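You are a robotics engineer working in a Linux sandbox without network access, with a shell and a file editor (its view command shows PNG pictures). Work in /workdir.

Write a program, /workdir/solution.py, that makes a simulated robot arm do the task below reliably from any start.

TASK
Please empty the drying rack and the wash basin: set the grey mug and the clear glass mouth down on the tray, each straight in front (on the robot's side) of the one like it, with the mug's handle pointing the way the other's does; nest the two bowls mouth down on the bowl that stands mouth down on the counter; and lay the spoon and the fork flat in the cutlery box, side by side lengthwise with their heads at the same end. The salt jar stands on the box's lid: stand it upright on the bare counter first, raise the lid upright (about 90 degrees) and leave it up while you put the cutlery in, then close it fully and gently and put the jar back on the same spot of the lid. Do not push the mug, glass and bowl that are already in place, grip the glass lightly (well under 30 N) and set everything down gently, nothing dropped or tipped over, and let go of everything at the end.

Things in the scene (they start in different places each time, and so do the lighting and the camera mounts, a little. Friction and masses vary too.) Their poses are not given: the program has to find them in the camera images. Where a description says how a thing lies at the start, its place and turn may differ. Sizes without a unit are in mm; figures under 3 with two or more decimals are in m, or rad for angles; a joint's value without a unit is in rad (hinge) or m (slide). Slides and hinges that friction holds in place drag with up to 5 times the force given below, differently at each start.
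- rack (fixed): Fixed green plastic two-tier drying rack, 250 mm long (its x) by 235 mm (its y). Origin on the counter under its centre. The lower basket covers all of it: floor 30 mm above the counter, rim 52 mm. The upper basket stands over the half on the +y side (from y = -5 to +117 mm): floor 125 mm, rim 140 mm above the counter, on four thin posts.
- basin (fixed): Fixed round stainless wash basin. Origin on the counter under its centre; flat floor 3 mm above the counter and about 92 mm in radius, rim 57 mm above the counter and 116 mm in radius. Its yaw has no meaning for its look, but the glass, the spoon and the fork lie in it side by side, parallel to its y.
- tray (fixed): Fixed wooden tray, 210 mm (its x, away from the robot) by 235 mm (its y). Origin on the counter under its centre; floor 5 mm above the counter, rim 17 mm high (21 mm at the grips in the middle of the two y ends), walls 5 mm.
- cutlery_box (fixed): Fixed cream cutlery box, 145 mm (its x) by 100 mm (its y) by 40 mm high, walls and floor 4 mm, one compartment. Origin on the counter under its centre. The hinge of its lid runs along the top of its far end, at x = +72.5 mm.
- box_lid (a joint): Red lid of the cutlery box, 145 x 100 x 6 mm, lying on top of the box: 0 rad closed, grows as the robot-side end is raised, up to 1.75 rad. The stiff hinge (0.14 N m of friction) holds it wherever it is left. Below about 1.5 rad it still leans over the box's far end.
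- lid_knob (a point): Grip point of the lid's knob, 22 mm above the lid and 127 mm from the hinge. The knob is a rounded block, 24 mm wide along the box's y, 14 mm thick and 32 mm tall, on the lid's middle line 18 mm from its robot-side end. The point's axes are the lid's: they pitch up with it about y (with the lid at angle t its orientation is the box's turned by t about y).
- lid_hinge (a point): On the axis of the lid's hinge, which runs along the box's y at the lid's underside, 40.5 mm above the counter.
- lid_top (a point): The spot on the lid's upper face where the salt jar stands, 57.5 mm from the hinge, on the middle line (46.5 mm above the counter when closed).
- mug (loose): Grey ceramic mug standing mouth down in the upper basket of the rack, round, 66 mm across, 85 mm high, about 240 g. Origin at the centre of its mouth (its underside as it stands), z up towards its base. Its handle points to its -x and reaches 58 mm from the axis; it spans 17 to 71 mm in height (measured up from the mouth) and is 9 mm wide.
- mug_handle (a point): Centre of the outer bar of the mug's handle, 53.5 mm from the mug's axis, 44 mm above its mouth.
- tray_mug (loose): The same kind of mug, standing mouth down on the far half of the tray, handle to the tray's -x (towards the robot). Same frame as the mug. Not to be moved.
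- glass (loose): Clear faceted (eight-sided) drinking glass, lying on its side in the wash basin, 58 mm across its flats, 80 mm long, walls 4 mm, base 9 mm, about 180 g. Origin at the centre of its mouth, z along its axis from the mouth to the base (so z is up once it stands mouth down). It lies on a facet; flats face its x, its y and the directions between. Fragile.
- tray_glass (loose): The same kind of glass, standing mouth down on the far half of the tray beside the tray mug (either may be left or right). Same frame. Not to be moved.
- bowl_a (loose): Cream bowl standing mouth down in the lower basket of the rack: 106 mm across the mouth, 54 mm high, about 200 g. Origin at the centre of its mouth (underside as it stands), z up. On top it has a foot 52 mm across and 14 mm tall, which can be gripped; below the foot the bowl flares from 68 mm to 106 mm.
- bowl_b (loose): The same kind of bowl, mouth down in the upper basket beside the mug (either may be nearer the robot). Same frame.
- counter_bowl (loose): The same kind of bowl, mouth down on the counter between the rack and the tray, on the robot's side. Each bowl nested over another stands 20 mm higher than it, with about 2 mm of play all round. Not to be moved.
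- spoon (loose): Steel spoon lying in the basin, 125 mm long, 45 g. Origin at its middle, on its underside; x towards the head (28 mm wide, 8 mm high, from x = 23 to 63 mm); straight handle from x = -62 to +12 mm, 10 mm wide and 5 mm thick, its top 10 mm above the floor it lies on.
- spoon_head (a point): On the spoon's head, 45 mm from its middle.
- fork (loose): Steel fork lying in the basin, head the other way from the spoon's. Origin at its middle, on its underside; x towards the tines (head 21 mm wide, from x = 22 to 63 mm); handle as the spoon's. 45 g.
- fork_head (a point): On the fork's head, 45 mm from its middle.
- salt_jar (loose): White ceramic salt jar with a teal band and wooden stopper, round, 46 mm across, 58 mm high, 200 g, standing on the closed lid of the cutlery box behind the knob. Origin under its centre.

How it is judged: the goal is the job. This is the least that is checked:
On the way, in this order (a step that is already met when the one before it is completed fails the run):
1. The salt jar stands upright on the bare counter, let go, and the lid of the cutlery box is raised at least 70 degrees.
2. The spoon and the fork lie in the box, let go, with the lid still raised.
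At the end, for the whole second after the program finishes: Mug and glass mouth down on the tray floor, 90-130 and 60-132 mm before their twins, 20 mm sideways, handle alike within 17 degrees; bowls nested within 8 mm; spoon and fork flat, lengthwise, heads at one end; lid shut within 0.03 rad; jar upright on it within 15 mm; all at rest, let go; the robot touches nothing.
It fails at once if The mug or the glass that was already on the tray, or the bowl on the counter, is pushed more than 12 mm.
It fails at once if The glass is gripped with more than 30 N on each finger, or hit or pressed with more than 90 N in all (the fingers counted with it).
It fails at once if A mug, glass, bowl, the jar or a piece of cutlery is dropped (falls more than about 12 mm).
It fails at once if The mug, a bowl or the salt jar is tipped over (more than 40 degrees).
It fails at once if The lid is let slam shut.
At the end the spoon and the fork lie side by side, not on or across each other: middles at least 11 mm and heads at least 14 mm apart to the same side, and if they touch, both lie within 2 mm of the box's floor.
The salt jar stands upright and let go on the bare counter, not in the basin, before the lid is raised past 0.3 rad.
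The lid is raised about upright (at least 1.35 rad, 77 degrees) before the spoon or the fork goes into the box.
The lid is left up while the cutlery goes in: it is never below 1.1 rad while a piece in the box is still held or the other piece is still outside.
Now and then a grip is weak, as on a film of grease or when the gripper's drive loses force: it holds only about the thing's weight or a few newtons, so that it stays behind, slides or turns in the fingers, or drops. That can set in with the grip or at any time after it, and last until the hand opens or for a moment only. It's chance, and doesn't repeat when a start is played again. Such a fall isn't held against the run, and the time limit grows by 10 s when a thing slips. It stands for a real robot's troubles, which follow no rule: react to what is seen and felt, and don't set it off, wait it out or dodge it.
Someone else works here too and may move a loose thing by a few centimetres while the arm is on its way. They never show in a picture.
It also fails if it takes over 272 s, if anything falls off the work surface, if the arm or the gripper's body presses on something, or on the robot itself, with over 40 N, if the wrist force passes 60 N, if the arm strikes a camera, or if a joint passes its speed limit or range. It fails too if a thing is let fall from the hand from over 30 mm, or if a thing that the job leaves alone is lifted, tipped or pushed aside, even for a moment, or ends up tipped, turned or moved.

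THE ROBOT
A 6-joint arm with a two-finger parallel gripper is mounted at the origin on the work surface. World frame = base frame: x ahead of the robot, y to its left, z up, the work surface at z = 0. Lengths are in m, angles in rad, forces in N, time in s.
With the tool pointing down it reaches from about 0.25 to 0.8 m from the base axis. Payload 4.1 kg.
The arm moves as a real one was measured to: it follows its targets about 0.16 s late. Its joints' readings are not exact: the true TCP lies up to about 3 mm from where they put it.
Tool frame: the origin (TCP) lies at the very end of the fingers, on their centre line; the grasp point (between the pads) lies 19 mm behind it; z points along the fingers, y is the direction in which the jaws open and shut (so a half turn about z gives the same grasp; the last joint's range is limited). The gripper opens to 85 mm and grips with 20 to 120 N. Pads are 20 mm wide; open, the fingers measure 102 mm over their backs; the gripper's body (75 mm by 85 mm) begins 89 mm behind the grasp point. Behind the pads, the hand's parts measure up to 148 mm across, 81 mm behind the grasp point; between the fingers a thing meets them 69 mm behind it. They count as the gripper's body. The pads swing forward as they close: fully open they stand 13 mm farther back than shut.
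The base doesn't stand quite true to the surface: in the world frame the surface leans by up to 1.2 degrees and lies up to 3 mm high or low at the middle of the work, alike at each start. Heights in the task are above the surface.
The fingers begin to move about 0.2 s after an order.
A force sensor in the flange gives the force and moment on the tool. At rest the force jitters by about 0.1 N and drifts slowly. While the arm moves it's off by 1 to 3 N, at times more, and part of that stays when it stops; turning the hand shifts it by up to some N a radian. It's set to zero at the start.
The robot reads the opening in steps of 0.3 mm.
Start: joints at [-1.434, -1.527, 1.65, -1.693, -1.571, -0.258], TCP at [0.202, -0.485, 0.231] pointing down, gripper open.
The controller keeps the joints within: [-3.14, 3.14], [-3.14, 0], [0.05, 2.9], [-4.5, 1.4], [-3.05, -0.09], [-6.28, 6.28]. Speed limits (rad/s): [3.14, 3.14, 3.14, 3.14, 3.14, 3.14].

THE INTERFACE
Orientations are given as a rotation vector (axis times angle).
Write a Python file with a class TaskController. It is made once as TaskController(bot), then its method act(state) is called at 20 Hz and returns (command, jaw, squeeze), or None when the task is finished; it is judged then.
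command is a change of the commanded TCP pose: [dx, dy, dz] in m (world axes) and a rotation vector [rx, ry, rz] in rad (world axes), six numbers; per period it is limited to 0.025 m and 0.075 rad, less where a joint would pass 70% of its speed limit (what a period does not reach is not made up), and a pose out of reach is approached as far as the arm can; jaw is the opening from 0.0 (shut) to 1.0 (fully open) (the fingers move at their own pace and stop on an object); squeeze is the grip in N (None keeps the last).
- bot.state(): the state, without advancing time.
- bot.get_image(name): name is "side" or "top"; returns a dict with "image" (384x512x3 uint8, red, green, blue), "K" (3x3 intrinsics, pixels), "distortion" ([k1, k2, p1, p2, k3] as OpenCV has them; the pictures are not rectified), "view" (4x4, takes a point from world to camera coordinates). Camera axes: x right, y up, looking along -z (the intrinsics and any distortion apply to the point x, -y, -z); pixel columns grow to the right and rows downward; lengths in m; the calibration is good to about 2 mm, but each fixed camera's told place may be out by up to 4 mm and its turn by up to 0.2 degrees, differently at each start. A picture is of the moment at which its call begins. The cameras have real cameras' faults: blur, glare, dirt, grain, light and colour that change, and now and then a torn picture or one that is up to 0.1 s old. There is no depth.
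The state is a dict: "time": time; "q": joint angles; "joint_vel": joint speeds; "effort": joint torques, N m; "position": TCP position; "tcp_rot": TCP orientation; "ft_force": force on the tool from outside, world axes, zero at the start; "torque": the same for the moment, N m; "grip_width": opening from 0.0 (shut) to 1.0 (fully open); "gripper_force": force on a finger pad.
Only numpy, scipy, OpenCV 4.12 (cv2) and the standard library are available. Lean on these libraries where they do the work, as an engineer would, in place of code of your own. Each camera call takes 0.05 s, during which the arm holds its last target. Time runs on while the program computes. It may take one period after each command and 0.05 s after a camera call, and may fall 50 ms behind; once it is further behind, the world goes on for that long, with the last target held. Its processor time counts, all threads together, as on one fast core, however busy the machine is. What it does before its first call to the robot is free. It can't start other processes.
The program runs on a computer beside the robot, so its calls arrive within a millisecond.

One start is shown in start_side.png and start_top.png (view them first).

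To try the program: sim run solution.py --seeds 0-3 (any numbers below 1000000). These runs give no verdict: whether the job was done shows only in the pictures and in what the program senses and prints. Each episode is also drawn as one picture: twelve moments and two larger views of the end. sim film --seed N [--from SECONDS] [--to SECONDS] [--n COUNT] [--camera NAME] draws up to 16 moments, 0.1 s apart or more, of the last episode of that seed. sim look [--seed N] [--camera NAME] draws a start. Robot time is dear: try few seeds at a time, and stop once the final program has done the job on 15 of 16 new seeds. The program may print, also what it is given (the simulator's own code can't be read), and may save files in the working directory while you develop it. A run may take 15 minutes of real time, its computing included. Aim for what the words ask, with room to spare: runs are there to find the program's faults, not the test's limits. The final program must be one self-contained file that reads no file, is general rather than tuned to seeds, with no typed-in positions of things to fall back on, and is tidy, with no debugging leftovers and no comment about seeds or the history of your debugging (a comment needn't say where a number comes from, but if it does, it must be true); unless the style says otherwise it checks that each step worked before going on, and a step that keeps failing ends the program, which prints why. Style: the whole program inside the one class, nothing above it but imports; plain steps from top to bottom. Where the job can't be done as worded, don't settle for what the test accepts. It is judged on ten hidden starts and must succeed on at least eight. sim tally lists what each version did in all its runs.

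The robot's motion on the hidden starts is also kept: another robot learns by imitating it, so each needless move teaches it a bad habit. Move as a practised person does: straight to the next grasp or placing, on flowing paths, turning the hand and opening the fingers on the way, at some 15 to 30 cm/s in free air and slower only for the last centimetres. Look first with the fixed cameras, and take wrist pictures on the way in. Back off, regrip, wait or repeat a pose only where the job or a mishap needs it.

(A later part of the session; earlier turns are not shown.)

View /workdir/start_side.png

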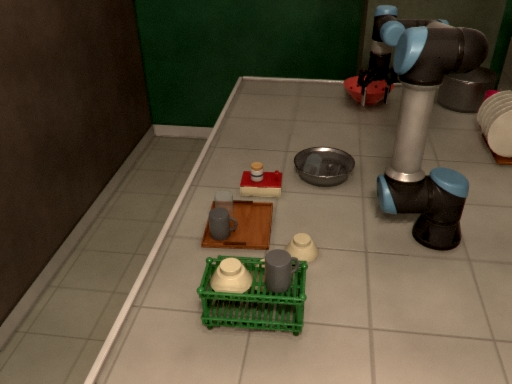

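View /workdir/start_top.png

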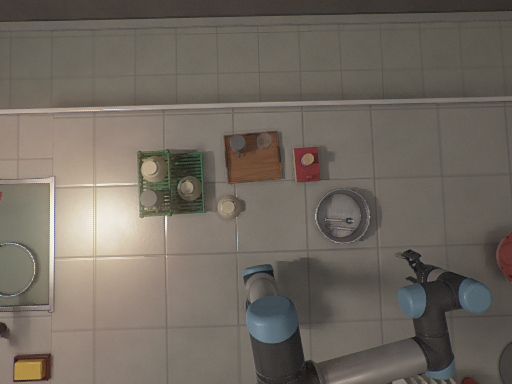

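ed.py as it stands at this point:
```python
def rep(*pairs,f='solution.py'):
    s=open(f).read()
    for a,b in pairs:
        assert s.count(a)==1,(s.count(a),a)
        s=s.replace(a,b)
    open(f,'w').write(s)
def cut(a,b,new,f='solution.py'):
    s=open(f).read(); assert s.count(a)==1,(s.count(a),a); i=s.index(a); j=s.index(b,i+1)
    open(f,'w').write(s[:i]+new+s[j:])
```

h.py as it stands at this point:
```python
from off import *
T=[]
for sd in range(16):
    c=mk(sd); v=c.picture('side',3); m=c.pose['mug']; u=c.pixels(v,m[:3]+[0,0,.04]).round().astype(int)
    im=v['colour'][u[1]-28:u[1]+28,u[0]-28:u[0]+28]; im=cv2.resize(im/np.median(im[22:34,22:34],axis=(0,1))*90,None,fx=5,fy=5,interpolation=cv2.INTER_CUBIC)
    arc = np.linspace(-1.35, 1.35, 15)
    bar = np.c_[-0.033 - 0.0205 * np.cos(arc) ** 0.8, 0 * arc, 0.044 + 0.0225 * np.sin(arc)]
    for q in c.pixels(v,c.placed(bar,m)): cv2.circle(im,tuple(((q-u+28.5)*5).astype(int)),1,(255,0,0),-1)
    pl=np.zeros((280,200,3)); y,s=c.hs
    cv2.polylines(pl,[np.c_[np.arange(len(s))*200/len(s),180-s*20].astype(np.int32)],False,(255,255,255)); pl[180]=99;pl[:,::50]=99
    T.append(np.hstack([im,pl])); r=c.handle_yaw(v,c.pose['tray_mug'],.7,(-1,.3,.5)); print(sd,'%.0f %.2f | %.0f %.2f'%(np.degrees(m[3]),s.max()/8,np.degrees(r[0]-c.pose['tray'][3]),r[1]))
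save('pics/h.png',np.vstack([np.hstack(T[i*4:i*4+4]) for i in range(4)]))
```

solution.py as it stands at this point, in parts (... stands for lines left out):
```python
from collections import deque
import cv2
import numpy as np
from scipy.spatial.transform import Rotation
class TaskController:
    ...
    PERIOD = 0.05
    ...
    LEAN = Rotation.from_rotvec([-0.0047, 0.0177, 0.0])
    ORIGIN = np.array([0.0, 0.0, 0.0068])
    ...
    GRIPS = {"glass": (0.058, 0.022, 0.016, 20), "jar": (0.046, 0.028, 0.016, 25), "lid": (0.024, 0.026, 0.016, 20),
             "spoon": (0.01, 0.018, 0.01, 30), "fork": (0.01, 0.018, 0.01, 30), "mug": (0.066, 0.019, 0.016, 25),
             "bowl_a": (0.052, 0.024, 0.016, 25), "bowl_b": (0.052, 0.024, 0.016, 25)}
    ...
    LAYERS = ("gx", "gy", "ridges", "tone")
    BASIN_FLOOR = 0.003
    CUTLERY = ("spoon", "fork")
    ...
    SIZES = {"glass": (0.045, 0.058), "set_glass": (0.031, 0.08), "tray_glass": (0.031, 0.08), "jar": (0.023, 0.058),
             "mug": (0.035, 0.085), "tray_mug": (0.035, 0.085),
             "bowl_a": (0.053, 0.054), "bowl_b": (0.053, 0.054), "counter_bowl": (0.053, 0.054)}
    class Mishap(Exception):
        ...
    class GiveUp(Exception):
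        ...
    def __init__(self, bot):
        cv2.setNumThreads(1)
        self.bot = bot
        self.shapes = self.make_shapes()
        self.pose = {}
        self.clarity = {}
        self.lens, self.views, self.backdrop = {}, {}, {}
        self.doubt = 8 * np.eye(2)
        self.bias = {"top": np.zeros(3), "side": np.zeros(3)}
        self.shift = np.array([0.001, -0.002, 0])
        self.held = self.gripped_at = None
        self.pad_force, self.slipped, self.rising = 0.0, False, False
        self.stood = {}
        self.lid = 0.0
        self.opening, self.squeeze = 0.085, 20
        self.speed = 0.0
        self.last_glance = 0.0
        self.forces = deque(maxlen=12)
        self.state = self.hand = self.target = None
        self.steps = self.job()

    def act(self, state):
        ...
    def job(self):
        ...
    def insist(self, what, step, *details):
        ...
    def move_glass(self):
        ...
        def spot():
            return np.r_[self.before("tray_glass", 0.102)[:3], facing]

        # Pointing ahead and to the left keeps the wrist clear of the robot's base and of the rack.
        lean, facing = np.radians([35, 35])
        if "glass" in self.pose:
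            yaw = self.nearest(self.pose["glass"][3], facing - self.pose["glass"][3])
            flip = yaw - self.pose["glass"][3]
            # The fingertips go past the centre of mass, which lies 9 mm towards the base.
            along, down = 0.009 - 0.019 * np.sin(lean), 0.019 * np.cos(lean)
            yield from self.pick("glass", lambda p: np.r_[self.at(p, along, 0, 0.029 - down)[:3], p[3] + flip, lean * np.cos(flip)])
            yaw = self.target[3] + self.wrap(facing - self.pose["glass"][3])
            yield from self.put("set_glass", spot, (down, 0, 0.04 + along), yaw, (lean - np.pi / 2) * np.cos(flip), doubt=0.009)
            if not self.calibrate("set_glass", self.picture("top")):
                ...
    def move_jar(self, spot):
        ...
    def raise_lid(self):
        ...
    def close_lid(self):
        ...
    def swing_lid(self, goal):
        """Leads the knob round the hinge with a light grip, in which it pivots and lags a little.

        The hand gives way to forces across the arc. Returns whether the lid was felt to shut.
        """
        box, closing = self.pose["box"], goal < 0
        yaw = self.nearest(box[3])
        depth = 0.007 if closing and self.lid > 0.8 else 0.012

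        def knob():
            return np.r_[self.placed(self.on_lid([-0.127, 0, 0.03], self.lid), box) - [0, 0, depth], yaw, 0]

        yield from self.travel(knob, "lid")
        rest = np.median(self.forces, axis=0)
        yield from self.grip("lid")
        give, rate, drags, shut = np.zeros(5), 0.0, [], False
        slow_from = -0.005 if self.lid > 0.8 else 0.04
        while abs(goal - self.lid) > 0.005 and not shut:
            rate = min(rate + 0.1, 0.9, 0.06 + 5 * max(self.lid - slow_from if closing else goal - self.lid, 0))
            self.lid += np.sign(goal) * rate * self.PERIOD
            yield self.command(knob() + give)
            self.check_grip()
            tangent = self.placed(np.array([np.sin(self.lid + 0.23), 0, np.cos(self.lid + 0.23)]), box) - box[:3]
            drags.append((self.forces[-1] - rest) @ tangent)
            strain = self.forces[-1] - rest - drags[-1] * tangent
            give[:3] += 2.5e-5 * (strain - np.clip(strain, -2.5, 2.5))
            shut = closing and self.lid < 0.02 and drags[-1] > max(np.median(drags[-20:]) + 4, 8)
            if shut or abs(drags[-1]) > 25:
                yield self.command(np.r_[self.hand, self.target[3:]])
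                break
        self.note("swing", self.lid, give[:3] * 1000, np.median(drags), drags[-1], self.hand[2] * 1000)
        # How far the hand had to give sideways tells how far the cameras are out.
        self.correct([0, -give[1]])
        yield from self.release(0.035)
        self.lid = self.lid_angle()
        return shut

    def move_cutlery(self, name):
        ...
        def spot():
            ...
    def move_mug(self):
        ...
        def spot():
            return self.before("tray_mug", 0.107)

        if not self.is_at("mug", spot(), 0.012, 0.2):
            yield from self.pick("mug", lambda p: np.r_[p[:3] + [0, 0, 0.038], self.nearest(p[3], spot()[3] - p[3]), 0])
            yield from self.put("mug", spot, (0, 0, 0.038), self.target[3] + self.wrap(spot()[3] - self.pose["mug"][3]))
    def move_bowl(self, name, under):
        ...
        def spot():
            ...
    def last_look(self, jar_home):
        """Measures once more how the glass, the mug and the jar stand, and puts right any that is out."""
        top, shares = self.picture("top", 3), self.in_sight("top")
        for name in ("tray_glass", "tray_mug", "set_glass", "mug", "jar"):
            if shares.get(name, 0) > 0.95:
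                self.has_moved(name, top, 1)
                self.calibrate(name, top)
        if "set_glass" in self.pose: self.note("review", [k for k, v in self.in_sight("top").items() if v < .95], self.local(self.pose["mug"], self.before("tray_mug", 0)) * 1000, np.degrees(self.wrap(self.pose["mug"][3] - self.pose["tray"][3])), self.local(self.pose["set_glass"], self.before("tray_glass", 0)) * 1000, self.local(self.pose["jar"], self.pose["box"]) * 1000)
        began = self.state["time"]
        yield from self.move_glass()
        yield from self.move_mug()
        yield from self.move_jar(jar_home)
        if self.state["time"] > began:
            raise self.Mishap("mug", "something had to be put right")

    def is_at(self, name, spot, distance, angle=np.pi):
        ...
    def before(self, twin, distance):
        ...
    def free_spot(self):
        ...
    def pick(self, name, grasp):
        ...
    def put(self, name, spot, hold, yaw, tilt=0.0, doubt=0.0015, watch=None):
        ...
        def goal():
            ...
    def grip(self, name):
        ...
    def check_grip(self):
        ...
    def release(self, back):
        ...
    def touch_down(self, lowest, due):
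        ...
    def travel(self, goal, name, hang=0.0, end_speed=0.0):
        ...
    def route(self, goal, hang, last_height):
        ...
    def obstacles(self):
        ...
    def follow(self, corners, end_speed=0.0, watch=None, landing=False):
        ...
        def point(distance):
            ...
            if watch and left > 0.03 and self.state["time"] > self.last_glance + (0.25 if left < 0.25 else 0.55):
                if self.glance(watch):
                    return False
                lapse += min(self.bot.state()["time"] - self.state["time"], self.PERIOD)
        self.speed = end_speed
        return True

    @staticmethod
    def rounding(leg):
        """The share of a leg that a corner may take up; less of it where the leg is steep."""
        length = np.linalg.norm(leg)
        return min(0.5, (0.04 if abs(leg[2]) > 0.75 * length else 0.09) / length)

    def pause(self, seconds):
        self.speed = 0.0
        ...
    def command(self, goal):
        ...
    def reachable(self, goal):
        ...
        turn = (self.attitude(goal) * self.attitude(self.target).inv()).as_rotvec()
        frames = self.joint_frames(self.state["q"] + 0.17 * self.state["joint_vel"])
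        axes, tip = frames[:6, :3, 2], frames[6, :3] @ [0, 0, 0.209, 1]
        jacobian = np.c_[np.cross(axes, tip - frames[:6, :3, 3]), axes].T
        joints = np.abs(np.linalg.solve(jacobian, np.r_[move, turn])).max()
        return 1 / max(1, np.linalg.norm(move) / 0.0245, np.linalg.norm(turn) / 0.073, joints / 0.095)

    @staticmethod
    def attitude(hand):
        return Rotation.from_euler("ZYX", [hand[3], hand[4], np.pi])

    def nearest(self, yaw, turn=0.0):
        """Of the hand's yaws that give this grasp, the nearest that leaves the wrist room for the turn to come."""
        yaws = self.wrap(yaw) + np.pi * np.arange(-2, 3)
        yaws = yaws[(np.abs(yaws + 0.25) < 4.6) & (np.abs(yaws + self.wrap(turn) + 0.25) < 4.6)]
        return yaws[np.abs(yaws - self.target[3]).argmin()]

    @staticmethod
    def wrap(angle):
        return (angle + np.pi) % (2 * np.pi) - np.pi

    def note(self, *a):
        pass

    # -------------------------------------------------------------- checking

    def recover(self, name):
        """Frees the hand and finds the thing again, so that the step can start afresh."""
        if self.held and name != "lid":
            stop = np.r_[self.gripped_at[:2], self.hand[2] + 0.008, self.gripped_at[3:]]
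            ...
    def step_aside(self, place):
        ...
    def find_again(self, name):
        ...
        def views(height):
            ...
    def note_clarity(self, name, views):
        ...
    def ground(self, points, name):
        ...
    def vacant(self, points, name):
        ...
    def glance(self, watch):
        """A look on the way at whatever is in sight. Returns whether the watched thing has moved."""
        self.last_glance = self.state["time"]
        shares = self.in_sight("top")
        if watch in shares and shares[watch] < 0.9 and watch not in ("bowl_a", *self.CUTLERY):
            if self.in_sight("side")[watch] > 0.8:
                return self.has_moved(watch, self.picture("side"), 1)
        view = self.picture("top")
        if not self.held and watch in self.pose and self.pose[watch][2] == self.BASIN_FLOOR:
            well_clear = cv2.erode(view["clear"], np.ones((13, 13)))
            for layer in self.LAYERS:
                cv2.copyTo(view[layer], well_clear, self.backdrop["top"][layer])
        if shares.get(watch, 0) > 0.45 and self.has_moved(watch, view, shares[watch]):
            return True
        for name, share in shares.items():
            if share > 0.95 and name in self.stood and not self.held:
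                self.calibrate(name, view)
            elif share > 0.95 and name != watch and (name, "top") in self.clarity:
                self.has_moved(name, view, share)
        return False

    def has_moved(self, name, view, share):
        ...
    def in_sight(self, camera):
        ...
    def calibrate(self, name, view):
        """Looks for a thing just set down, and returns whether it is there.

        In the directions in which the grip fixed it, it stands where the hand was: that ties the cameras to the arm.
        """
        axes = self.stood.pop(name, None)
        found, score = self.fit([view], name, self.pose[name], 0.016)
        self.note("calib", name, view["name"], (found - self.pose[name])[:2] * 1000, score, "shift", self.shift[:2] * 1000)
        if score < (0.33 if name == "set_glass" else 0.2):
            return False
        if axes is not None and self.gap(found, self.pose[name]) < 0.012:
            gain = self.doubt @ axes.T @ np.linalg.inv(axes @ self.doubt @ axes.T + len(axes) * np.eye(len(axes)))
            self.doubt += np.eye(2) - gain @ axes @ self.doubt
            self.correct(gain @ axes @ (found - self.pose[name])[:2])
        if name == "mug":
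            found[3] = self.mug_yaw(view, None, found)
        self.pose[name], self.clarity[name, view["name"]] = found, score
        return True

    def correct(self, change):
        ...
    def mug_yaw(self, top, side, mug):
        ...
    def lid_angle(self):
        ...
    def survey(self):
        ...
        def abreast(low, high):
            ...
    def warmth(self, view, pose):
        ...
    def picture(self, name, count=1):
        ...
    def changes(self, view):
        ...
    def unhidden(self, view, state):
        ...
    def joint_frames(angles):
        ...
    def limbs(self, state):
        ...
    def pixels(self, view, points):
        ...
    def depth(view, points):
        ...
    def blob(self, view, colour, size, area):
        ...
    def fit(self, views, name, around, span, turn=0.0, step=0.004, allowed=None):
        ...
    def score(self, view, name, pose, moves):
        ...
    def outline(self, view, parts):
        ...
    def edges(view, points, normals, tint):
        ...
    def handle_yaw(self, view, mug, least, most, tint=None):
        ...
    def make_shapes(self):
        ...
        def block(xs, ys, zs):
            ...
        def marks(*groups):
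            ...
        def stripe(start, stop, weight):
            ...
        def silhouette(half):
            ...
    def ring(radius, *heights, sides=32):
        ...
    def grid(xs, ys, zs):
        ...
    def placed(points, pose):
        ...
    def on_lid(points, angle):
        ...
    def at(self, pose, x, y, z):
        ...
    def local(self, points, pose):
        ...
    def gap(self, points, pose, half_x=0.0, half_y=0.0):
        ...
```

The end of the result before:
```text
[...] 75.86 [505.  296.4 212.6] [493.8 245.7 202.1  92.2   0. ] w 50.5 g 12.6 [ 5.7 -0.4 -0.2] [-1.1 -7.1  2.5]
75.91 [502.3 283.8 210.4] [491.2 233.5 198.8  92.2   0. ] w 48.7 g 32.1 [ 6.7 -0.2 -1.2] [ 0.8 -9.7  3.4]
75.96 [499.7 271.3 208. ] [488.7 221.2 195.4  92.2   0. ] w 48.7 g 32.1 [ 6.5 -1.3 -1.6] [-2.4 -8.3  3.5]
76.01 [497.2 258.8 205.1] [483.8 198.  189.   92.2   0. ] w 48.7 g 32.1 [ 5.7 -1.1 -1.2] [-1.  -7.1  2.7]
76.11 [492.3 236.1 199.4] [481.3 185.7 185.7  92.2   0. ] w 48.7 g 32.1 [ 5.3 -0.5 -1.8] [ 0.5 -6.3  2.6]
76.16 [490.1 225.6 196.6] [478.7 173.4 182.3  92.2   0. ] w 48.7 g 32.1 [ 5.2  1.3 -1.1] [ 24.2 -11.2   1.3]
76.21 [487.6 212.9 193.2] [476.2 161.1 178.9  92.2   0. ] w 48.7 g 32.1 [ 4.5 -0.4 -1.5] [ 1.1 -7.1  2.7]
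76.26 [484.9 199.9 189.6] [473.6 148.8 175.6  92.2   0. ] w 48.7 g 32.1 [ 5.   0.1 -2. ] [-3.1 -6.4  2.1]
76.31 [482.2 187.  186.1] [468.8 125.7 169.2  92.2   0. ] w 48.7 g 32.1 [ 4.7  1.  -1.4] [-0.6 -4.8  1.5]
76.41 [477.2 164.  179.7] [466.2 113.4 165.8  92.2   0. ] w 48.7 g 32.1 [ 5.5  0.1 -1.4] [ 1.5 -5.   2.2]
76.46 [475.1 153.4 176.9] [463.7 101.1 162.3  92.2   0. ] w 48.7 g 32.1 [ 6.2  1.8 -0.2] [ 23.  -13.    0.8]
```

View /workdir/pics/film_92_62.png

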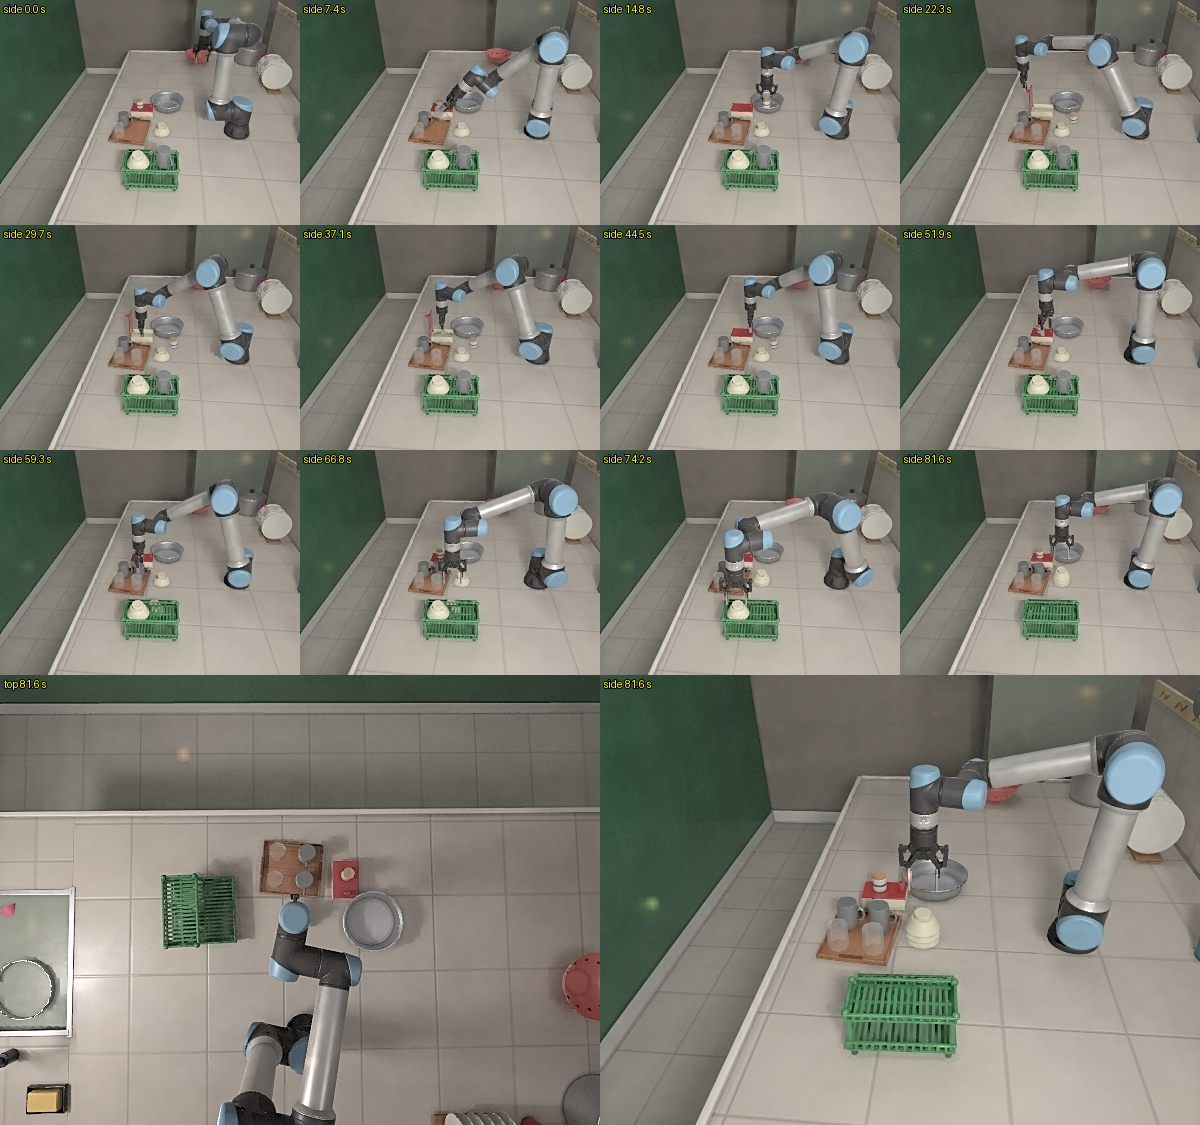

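```bash
cd /workdir && for f in runs/s*.txt; do grep "calib jar" $f | sed -n 2p | sed 's/.*shift//' ; done | tr '\n' ' '; cp solution.py dev_notes.py; python3 - <<'E'
from ed import *
s=open('solution.py').read()
s=s.replace('''    def note(self, *a):
        pass

''','')
s=''.join(l for l in s.splitlines(True) if 'self.note(' not in l)
open('solution.py','w').write(s)
cut('        self.pose = {}\n','        self.lid = 0.0\n','''        self.pose = {}
        # How well each thing shows in each camera while it is in its place.
        self.clarity = {}
        self.lens, self.views, self.backdrop = {}, {}, {}
        self.bias = {"top": np.zeros(3), "side": np.zeros(3)}
        # The hand's offset as the cameras see it, and its variance in mm^2; both are refined as things are set down.
        self.shift, self.variance = np.array([0, -0.002, 0]), 8 * np.eye(2)
        # For each thing just set down, the directions in which the grip fixed it.
        self.stood = {}
        self.held = self.gripped_at = None
        self.pad_force, self.slipped, self.rising = 0.0, False, False
''')
s=open('solution.py').read().replace('self.doubt','self.variance'); open('solution.py','w').write(s)
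E
awk 'length>120{print NR": "$0}' solution.py; wc -l solution.py; python3 -m pyflakes solution.py
```

```text
 [-0.7 -1.6]  [-0.1 -2.4]  [2.3 0.5]  [ 0.8 -2.2]  [-0.4  0.3]  [ 0.9 -7. ]     54.4 calib jar [4.5 1.3] [1. 0. 0.] 4.53 0.71  [ 0.7 -4.2]  [-0.9 -0.4]  [ 0.1 -1.6]  [ 0.7 -2.9]  [ 0.4 -1.4]  [-0.2 -4.2]  [-3.  -1.8]  [-4.7 -4.9]  [ 1.  -2.9]  [-0.2 -3.2]  [3.2 1.4] 121:             yield from self.pick("glass", lambda p: np.r_[self.at(p, along, 0, 0.029 - down)[:3], p[3] + flip, lean * np.cos(flip)])
123:             yield from self.put("set_glass", spot, (down, 0, 0.04 + along), yaw, (lean - np.pi / 2) * np.cos(flip), doubt=0.009)
194:             yield from self.pick(name, lambda p: np.r_[self.at(p, -0.001, 0, 0.002)[:3], self.nearest(p[3], spot()[3] - p[3]), 0])
195:             yield from self.put(name, spot, (-0.001, 0, 0.002), self.target[3] + self.wrap(spot()[3] - self.pose[name][3]))
358:         blocks = [(pose["rack"], (0.125, 0.118), 0, 0.055), (self.at(pose["rack"], 0, 0.056, 0), (0.125, 0.061), 0, 0.15),
427:         return np.r_[self.LEAN.apply(step[:3]), (self.turned * before.inv()).as_rotvec()], self.opening / 0.085, self.squeeze
534:                     (pose["rack"], (0.095, 0.088), 0, 0.03), (self.at(pose["rack"], 0, 0.056, 0), (0.095, 0.03), 0, 0.125)]
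601:         rims = {name: self.ring(1000 * radius, 0, 1000 * height, sides=8) for name, (radius, height) in self.SIZES.items()}
604:         return {name: cv2.remap(clear, self.pixels(view, self.placed(rim, self.pose[name]))[None], None, cv2.INTER_NEAREST).mean()
923:                                     (block(head, (3 - half, 0, half - 3), [5]), 1), (block(head, (-7 - half, half + 7), [5]), -1),
924:                                     (block((-59, -55, 55, 59), (-3, 3), [6]), 0.5), (block((-72, -68, 69, 73), (-3, 3), [6]), -0.5))}
978 solution.py
```

```bash
cd /workdir && python3 - <<'E'
from ed import *
rep(('''            yield from self.pick("glass", lambda p: np.r_[self.at(p, along, 0, 0.029 - down)[:3], p[3] + flip, lean * np.cos(flip)])
''','''            yield from self.pick("glass", lambda p: np.r_[
                self.at(p, along, 0, 0.029 - down)[:3], p[3] + flip, lean * np.cos(flip)])
'''),
('''            yaw = self.target[3] + self.wrap(facing - self.pose["glass"][3])
            yield from self.put("set_glass", spot, (down, 0, 0.04 + along), yaw, (lean - np.pi / 2) * np.cos(flip), doubt=0.009)
''','''            yaw, tilt = self.turning("glass", facing), (lean - np.pi / 2) * np.cos(flip)
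            yield from self.put("set_glass", spot, (down, 0, 0.04 + along), yaw, tilt, doubt=0.009)
'''),
('''            yield from self.pick(name, lambda p: np.r_[self.at(p, -0.001, 0, 0.002)[:3], self.nearest(p[3], spot()[3] - p[3]), 0])
''','''            yield from self.pick(name, lambda p: np.r_[
                self.at(p, -0.001, 0, 0.002)[:3], self.nearest(p[3], spot()[3] - p[3]), 0])
'''),
('self.target[3] + self.wrap(spot()[3] - self.pose[name][3]))','self.turning(name, spot()[3]))'),
('self.target[3] + self.wrap(spot()[3] - self.pose["mug"][3]))','self.turning("mug", spot()[3]))'),
('''    @staticmethod
    def wrap(''','''    def turning(self, name, yaw):
        """The hand's yaw that turns the held thing to this yaw."""
        return self.target[3] + self.wrap(yaw - self.pose[name][3])

    @staticmethod
    def wrap('''),
('''0, 0.055), (self.at(pose["rack"], 0, 0.056, 0), (0.125, 0.061), 0, 0.15),''','''0, 0.055),
                  (self.at(pose["rack"], 0, 0.056, 0), (0.125, 0.061), 0, 0.15),'''),
('''        return np.r_[self.LEAN.apply(step[:3]), (self.turned * before.inv()).as_rotvec()], self.opening / 0.085, self.squeeze
''','''        change = np.r_[self.LEAN.apply(step[:3]), (self.turned * before.inv()).as_rotvec()]
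        return change, self.opening / 0.085, self.squeeze
'''),
('''0, 0.03), (self.at(pose["rack"], 0, 0.056, 0), (0.095''','''0, 0.03),
                    (self.at(pose["rack"], 0, 0.056, 0), (0.095'''),
('''1000 * height, sides=8) for name,''','''1000 * height, sides=8)
                for name,'''),
('''        return {name: cv2.remap(clear, self.pixels(view, self.placed(rim, self.pose[name]))[None], None, cv2.INTER_NEAREST).mean()
                for name, rim in rims.items() if name in self.pose and name != self.held}
''','''        spots = {name: self.pixels(view, self.placed(rim, self.pose[name]))
                 for name, rim in rims.items() if name in self.pose and name != self.held}
        return {name: cv2.remap(clear, where[None], None, cv2.INTER_NEAREST).mean() for name, where in spots.items()}
'''),
('''[5]), 1), (block(head''','''[5]), 1),
                                    (block(head'''),
('''[6]), 0.5), (block((-72''','''[6]), 0.5),
                                    (block((-72'''),
('shares.get(watch, 0) > 0.45 and','shares.get(watch, 0) > (0.75 if self.held else 0.45) and'),
)
E
awk 'length>120{print NR": "$0}' solution.py; sim run solution.py --seeds 100-103
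```

```text
seed 100: ran (80.33 s, 0.28 s of it while the program computed)
  peaks (forces smoothed over 0.04 s; joint_speed as a share of its limit): {'wrist_N': 16.04, 'joint_speed': 0.55}
  printed:
    13.2 s, trying to stand the jar on the counter: the grip is weak.
    50.3 s, trying to put the jar back: the grip is weak.
    Done.
seed 101: ran (85.83 s, 0.33 s of it while the program computed)
  peaks (forces smoothed over 0.04 s; joint_speed as a share of its limit): {'wrist_N': 16.32, 'joint_speed': 0.58}
  printed:
    46.4 s, trying to put the jar back: the grip is weak.
    52.3 s, trying to put the jar back: it has shifted in the fingers.
    81.9 s, trying to leave everything in its place: something had to be put right.
    Done.
seed 102: ran (74.69 s, 0.19 s of it while the program computed)
  peaks (forces smoothed over 0.04 s; joint_speed as a share of its limit): {'wrist_N': 19.78, 'joint_speed': 0.6}
  printed:
    Done.
seed 103: ran (81.88 s, 0.33 s of it while the program computed)
  peaks (forces smoothed over 0.04 s; joint_speed as a share of its limit): {'wrist_N': 17.86, 'joint_speed': 0.6}
  printed:
    40.7 s, trying to lay the fork in the box: it has shifted in the fingers.
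    58.9 s, trying to set the mug on the tray: the grip is weak.
    Done.
seed 100 drawn, picture: /workdir/pics/film_96_100.png
seed 101 drawn, picture: /workdir/pics/film_96_101.png
seed 102 drawn, picture: /workdir/pics/film_96_102.png
seed 103 drawn, picture: /workdir/pics/film_96_103.png
4 run
```

```bash
cd /workdir && cat > ends.py <<'E'
import cv2,glob,sys,numpy as np,os
T=[]
for s in sys.argv[1:]:
    f=[f for f in sorted(glob.glob(f'pics/film_*_{s}.png'),key=os.path.getmtime) if cv2.imread(f).shape[:2]==(1125,1200)][-1]; im=cv2.imread(f)
    a=cv2.resize(im[795:975,140:440],None,fx=2.6,fy=2.6,interpolation=cv2.INTER_CUBIC); b=cv2.resize(im[835:985,790:1000],(655,a.shape[0]),interpolation=cv2.INTER_CUBIC)
    t=np.hstack([a,b]); cv2.putText(t,s,(5,30),0,1,(0,255,255),2); T.append(t)
cv2.imwrite('pics/h.png',np.vstack(T))
E
python3 ends.py 100 101 102 103; sim film --seed 101 --from 44 --to 85 --n 16 --camera side; sim tally | tail -3
```

View /workdir/pics/h.png

```text
picture: /workdir/pics/part_2_101.png
version 15, cap.py: 40 runs, on seeds 16-55; peak wrist force 0 N, highest fall 0 mm, largest shift of a thing to be left alone 0 mm
version 16, dbg.py: 4 runs, on seeds 60-63; peak wrist force 25 N, highest fall 0 mm, largest shift of a thing to be left alone 0 mm
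version 17, solution.py as it stands: 4 runs, on seeds 100-103; peak wrist force 20 N, highest fall 0 mm, largest shift of a thing to be left alone 0 mm
```

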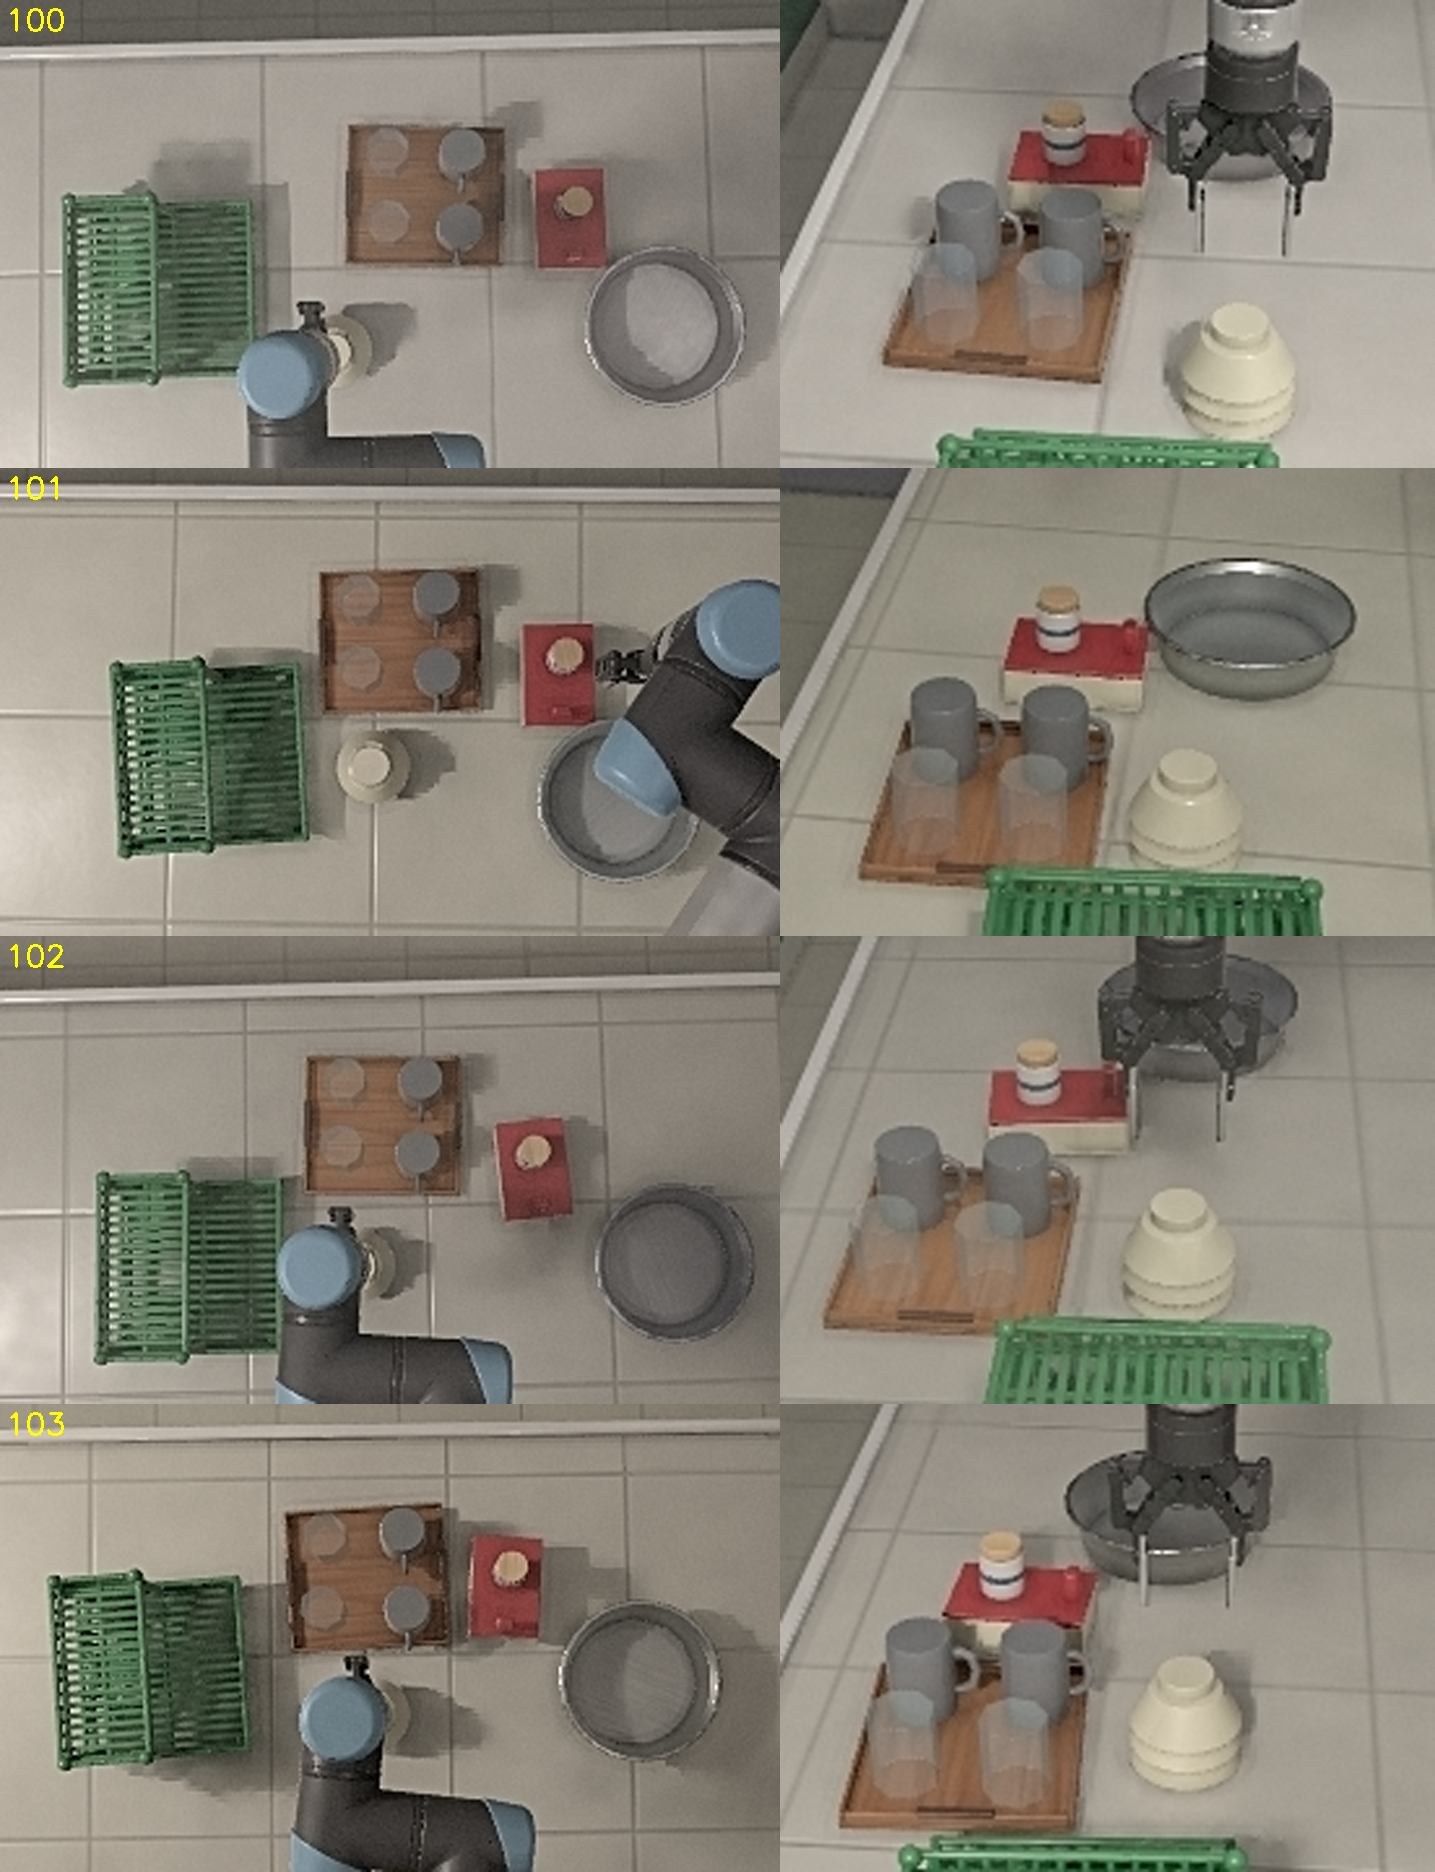

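View /workdir/pics/part_2_101.png

```bash
cd /workdir && f=$(sim film --seed 103 --from 41.8 --to 43 --n 2 --camera top | sed 's/picture: //'); echo $f; cp $f pics/h.png; python3 -c "import cv2;print(cv2.imread('pics/h.png').shape)"
```

View /workdir/pics/h.png

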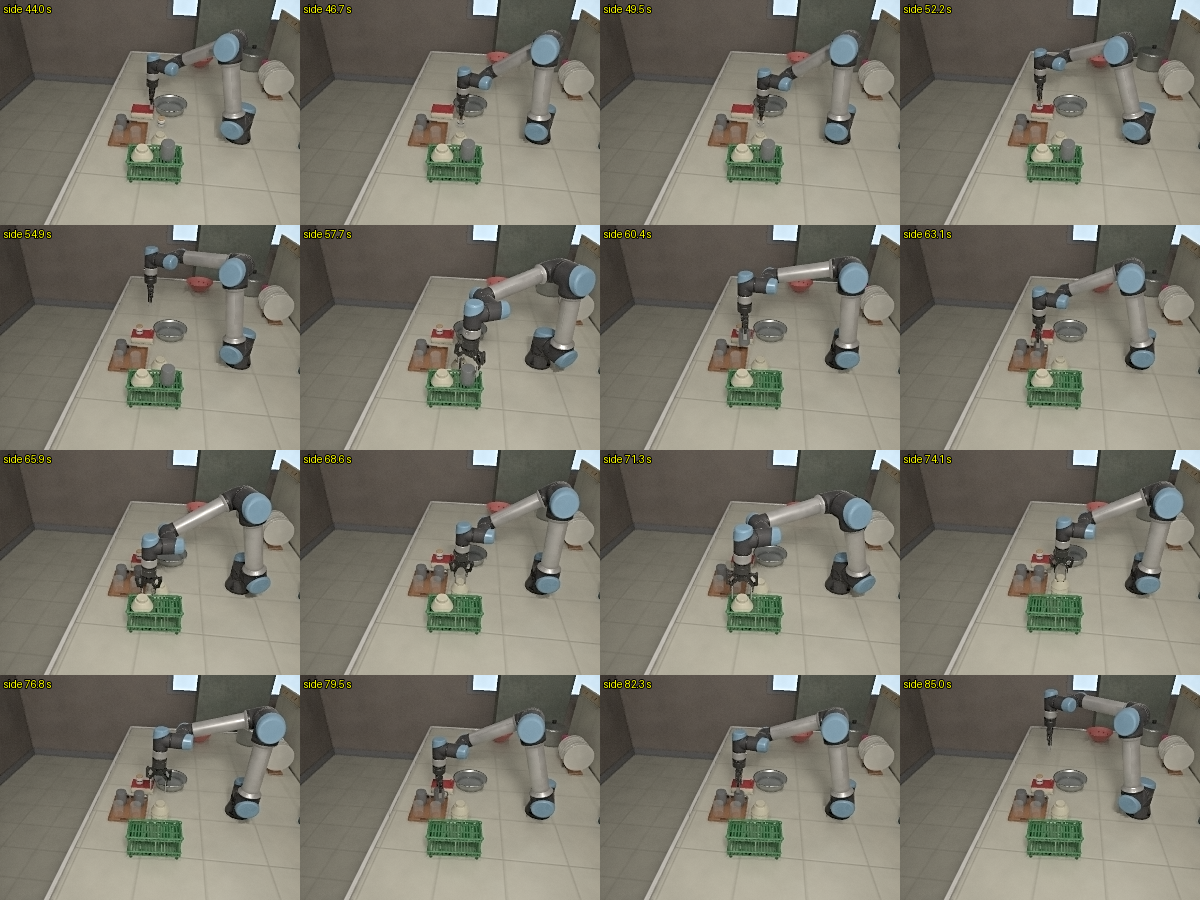

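```text
/workdir/pics/part_3_103.png
(450, 1200, 3)
```

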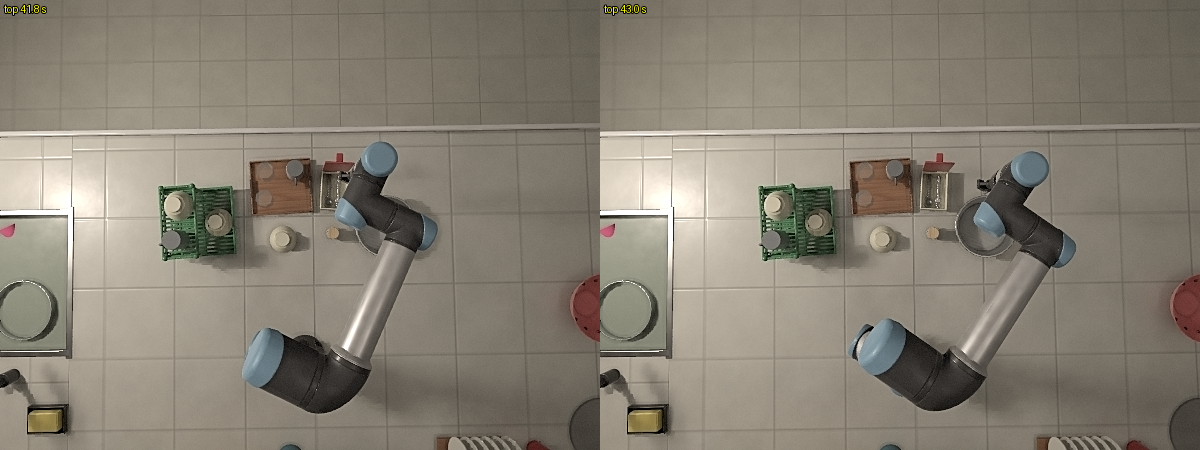

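```bash
cd /workdir && python3 -c "
import cv2;im=cv2.imread('pics/part_3_103.png');cv2.imwrite('pics/z.png',cv2.resize(im[150:220,900:975],None,fx=10,fy=10,interpolation=cv2.INTER_CUBIC))"; sim run solution.py --seeds 104-107; python3 ends.py 104 105 106 107
```

View /workdir/pics/z.png

View /workdir/pics/h.png

```text
seed 104: ran (73.88 s, 0.28 s of it while the program computed)
  peaks (forces smoothed over 0.04 s; joint_speed as a share of its limit): {'wrist_N': 17.2, 'joint_speed': 0.55}
  printed:
    Done.
seed 105: ran (73.93 s, 0.33 s of it while the program computed)
  peaks (forces smoothed over 0.04 s; joint_speed as a share of its limit): {'wrist_N': 19.23, 'joint_speed': 0.59}
  printed:
    29.7 s, trying to lay the spoon in the box: it has shifted in the fingers.
    Done.
seed 106: ran (76.27 s, 0.32 s of it while the program computed)
  peaks (forces smoothed over 0.04 s; joint_speed as a share of its limit): {'wrist_N': 17.66, 'joint_speed': 0.49}
  printed:
    31.1 s, trying to lay the fork in the box: the grip is weak.
    Done.
seed 107: ran (88.38 s, 0.53 s of it while the program computed)
  peaks (forces smoothed over 0.04 s; joint_speed as a share of its limit): {'wrist_N': 15.89, 'joint_speed': 0.56}
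  printed:
    34.4 s, trying to lay the fork in the box: the grip is weak.
    It has slipped out.
    45.8 s, trying to lay the fork in the box: it has shifted in the fingers.
    71.6 s, trying to nest the lower basket's bowl: it is not in the fingers.
    Done.
seed 104 drawn, picture: /workdir/pics/film_100_104.png
seed 105 drawn, picture: /workdir/pics/film_100_105.png
seed 106 drawn, picture: /workdir/pics/film_100_106.png
seed 107 drawn, picture: /workdir/pics/film_100_107.png
4 run
```

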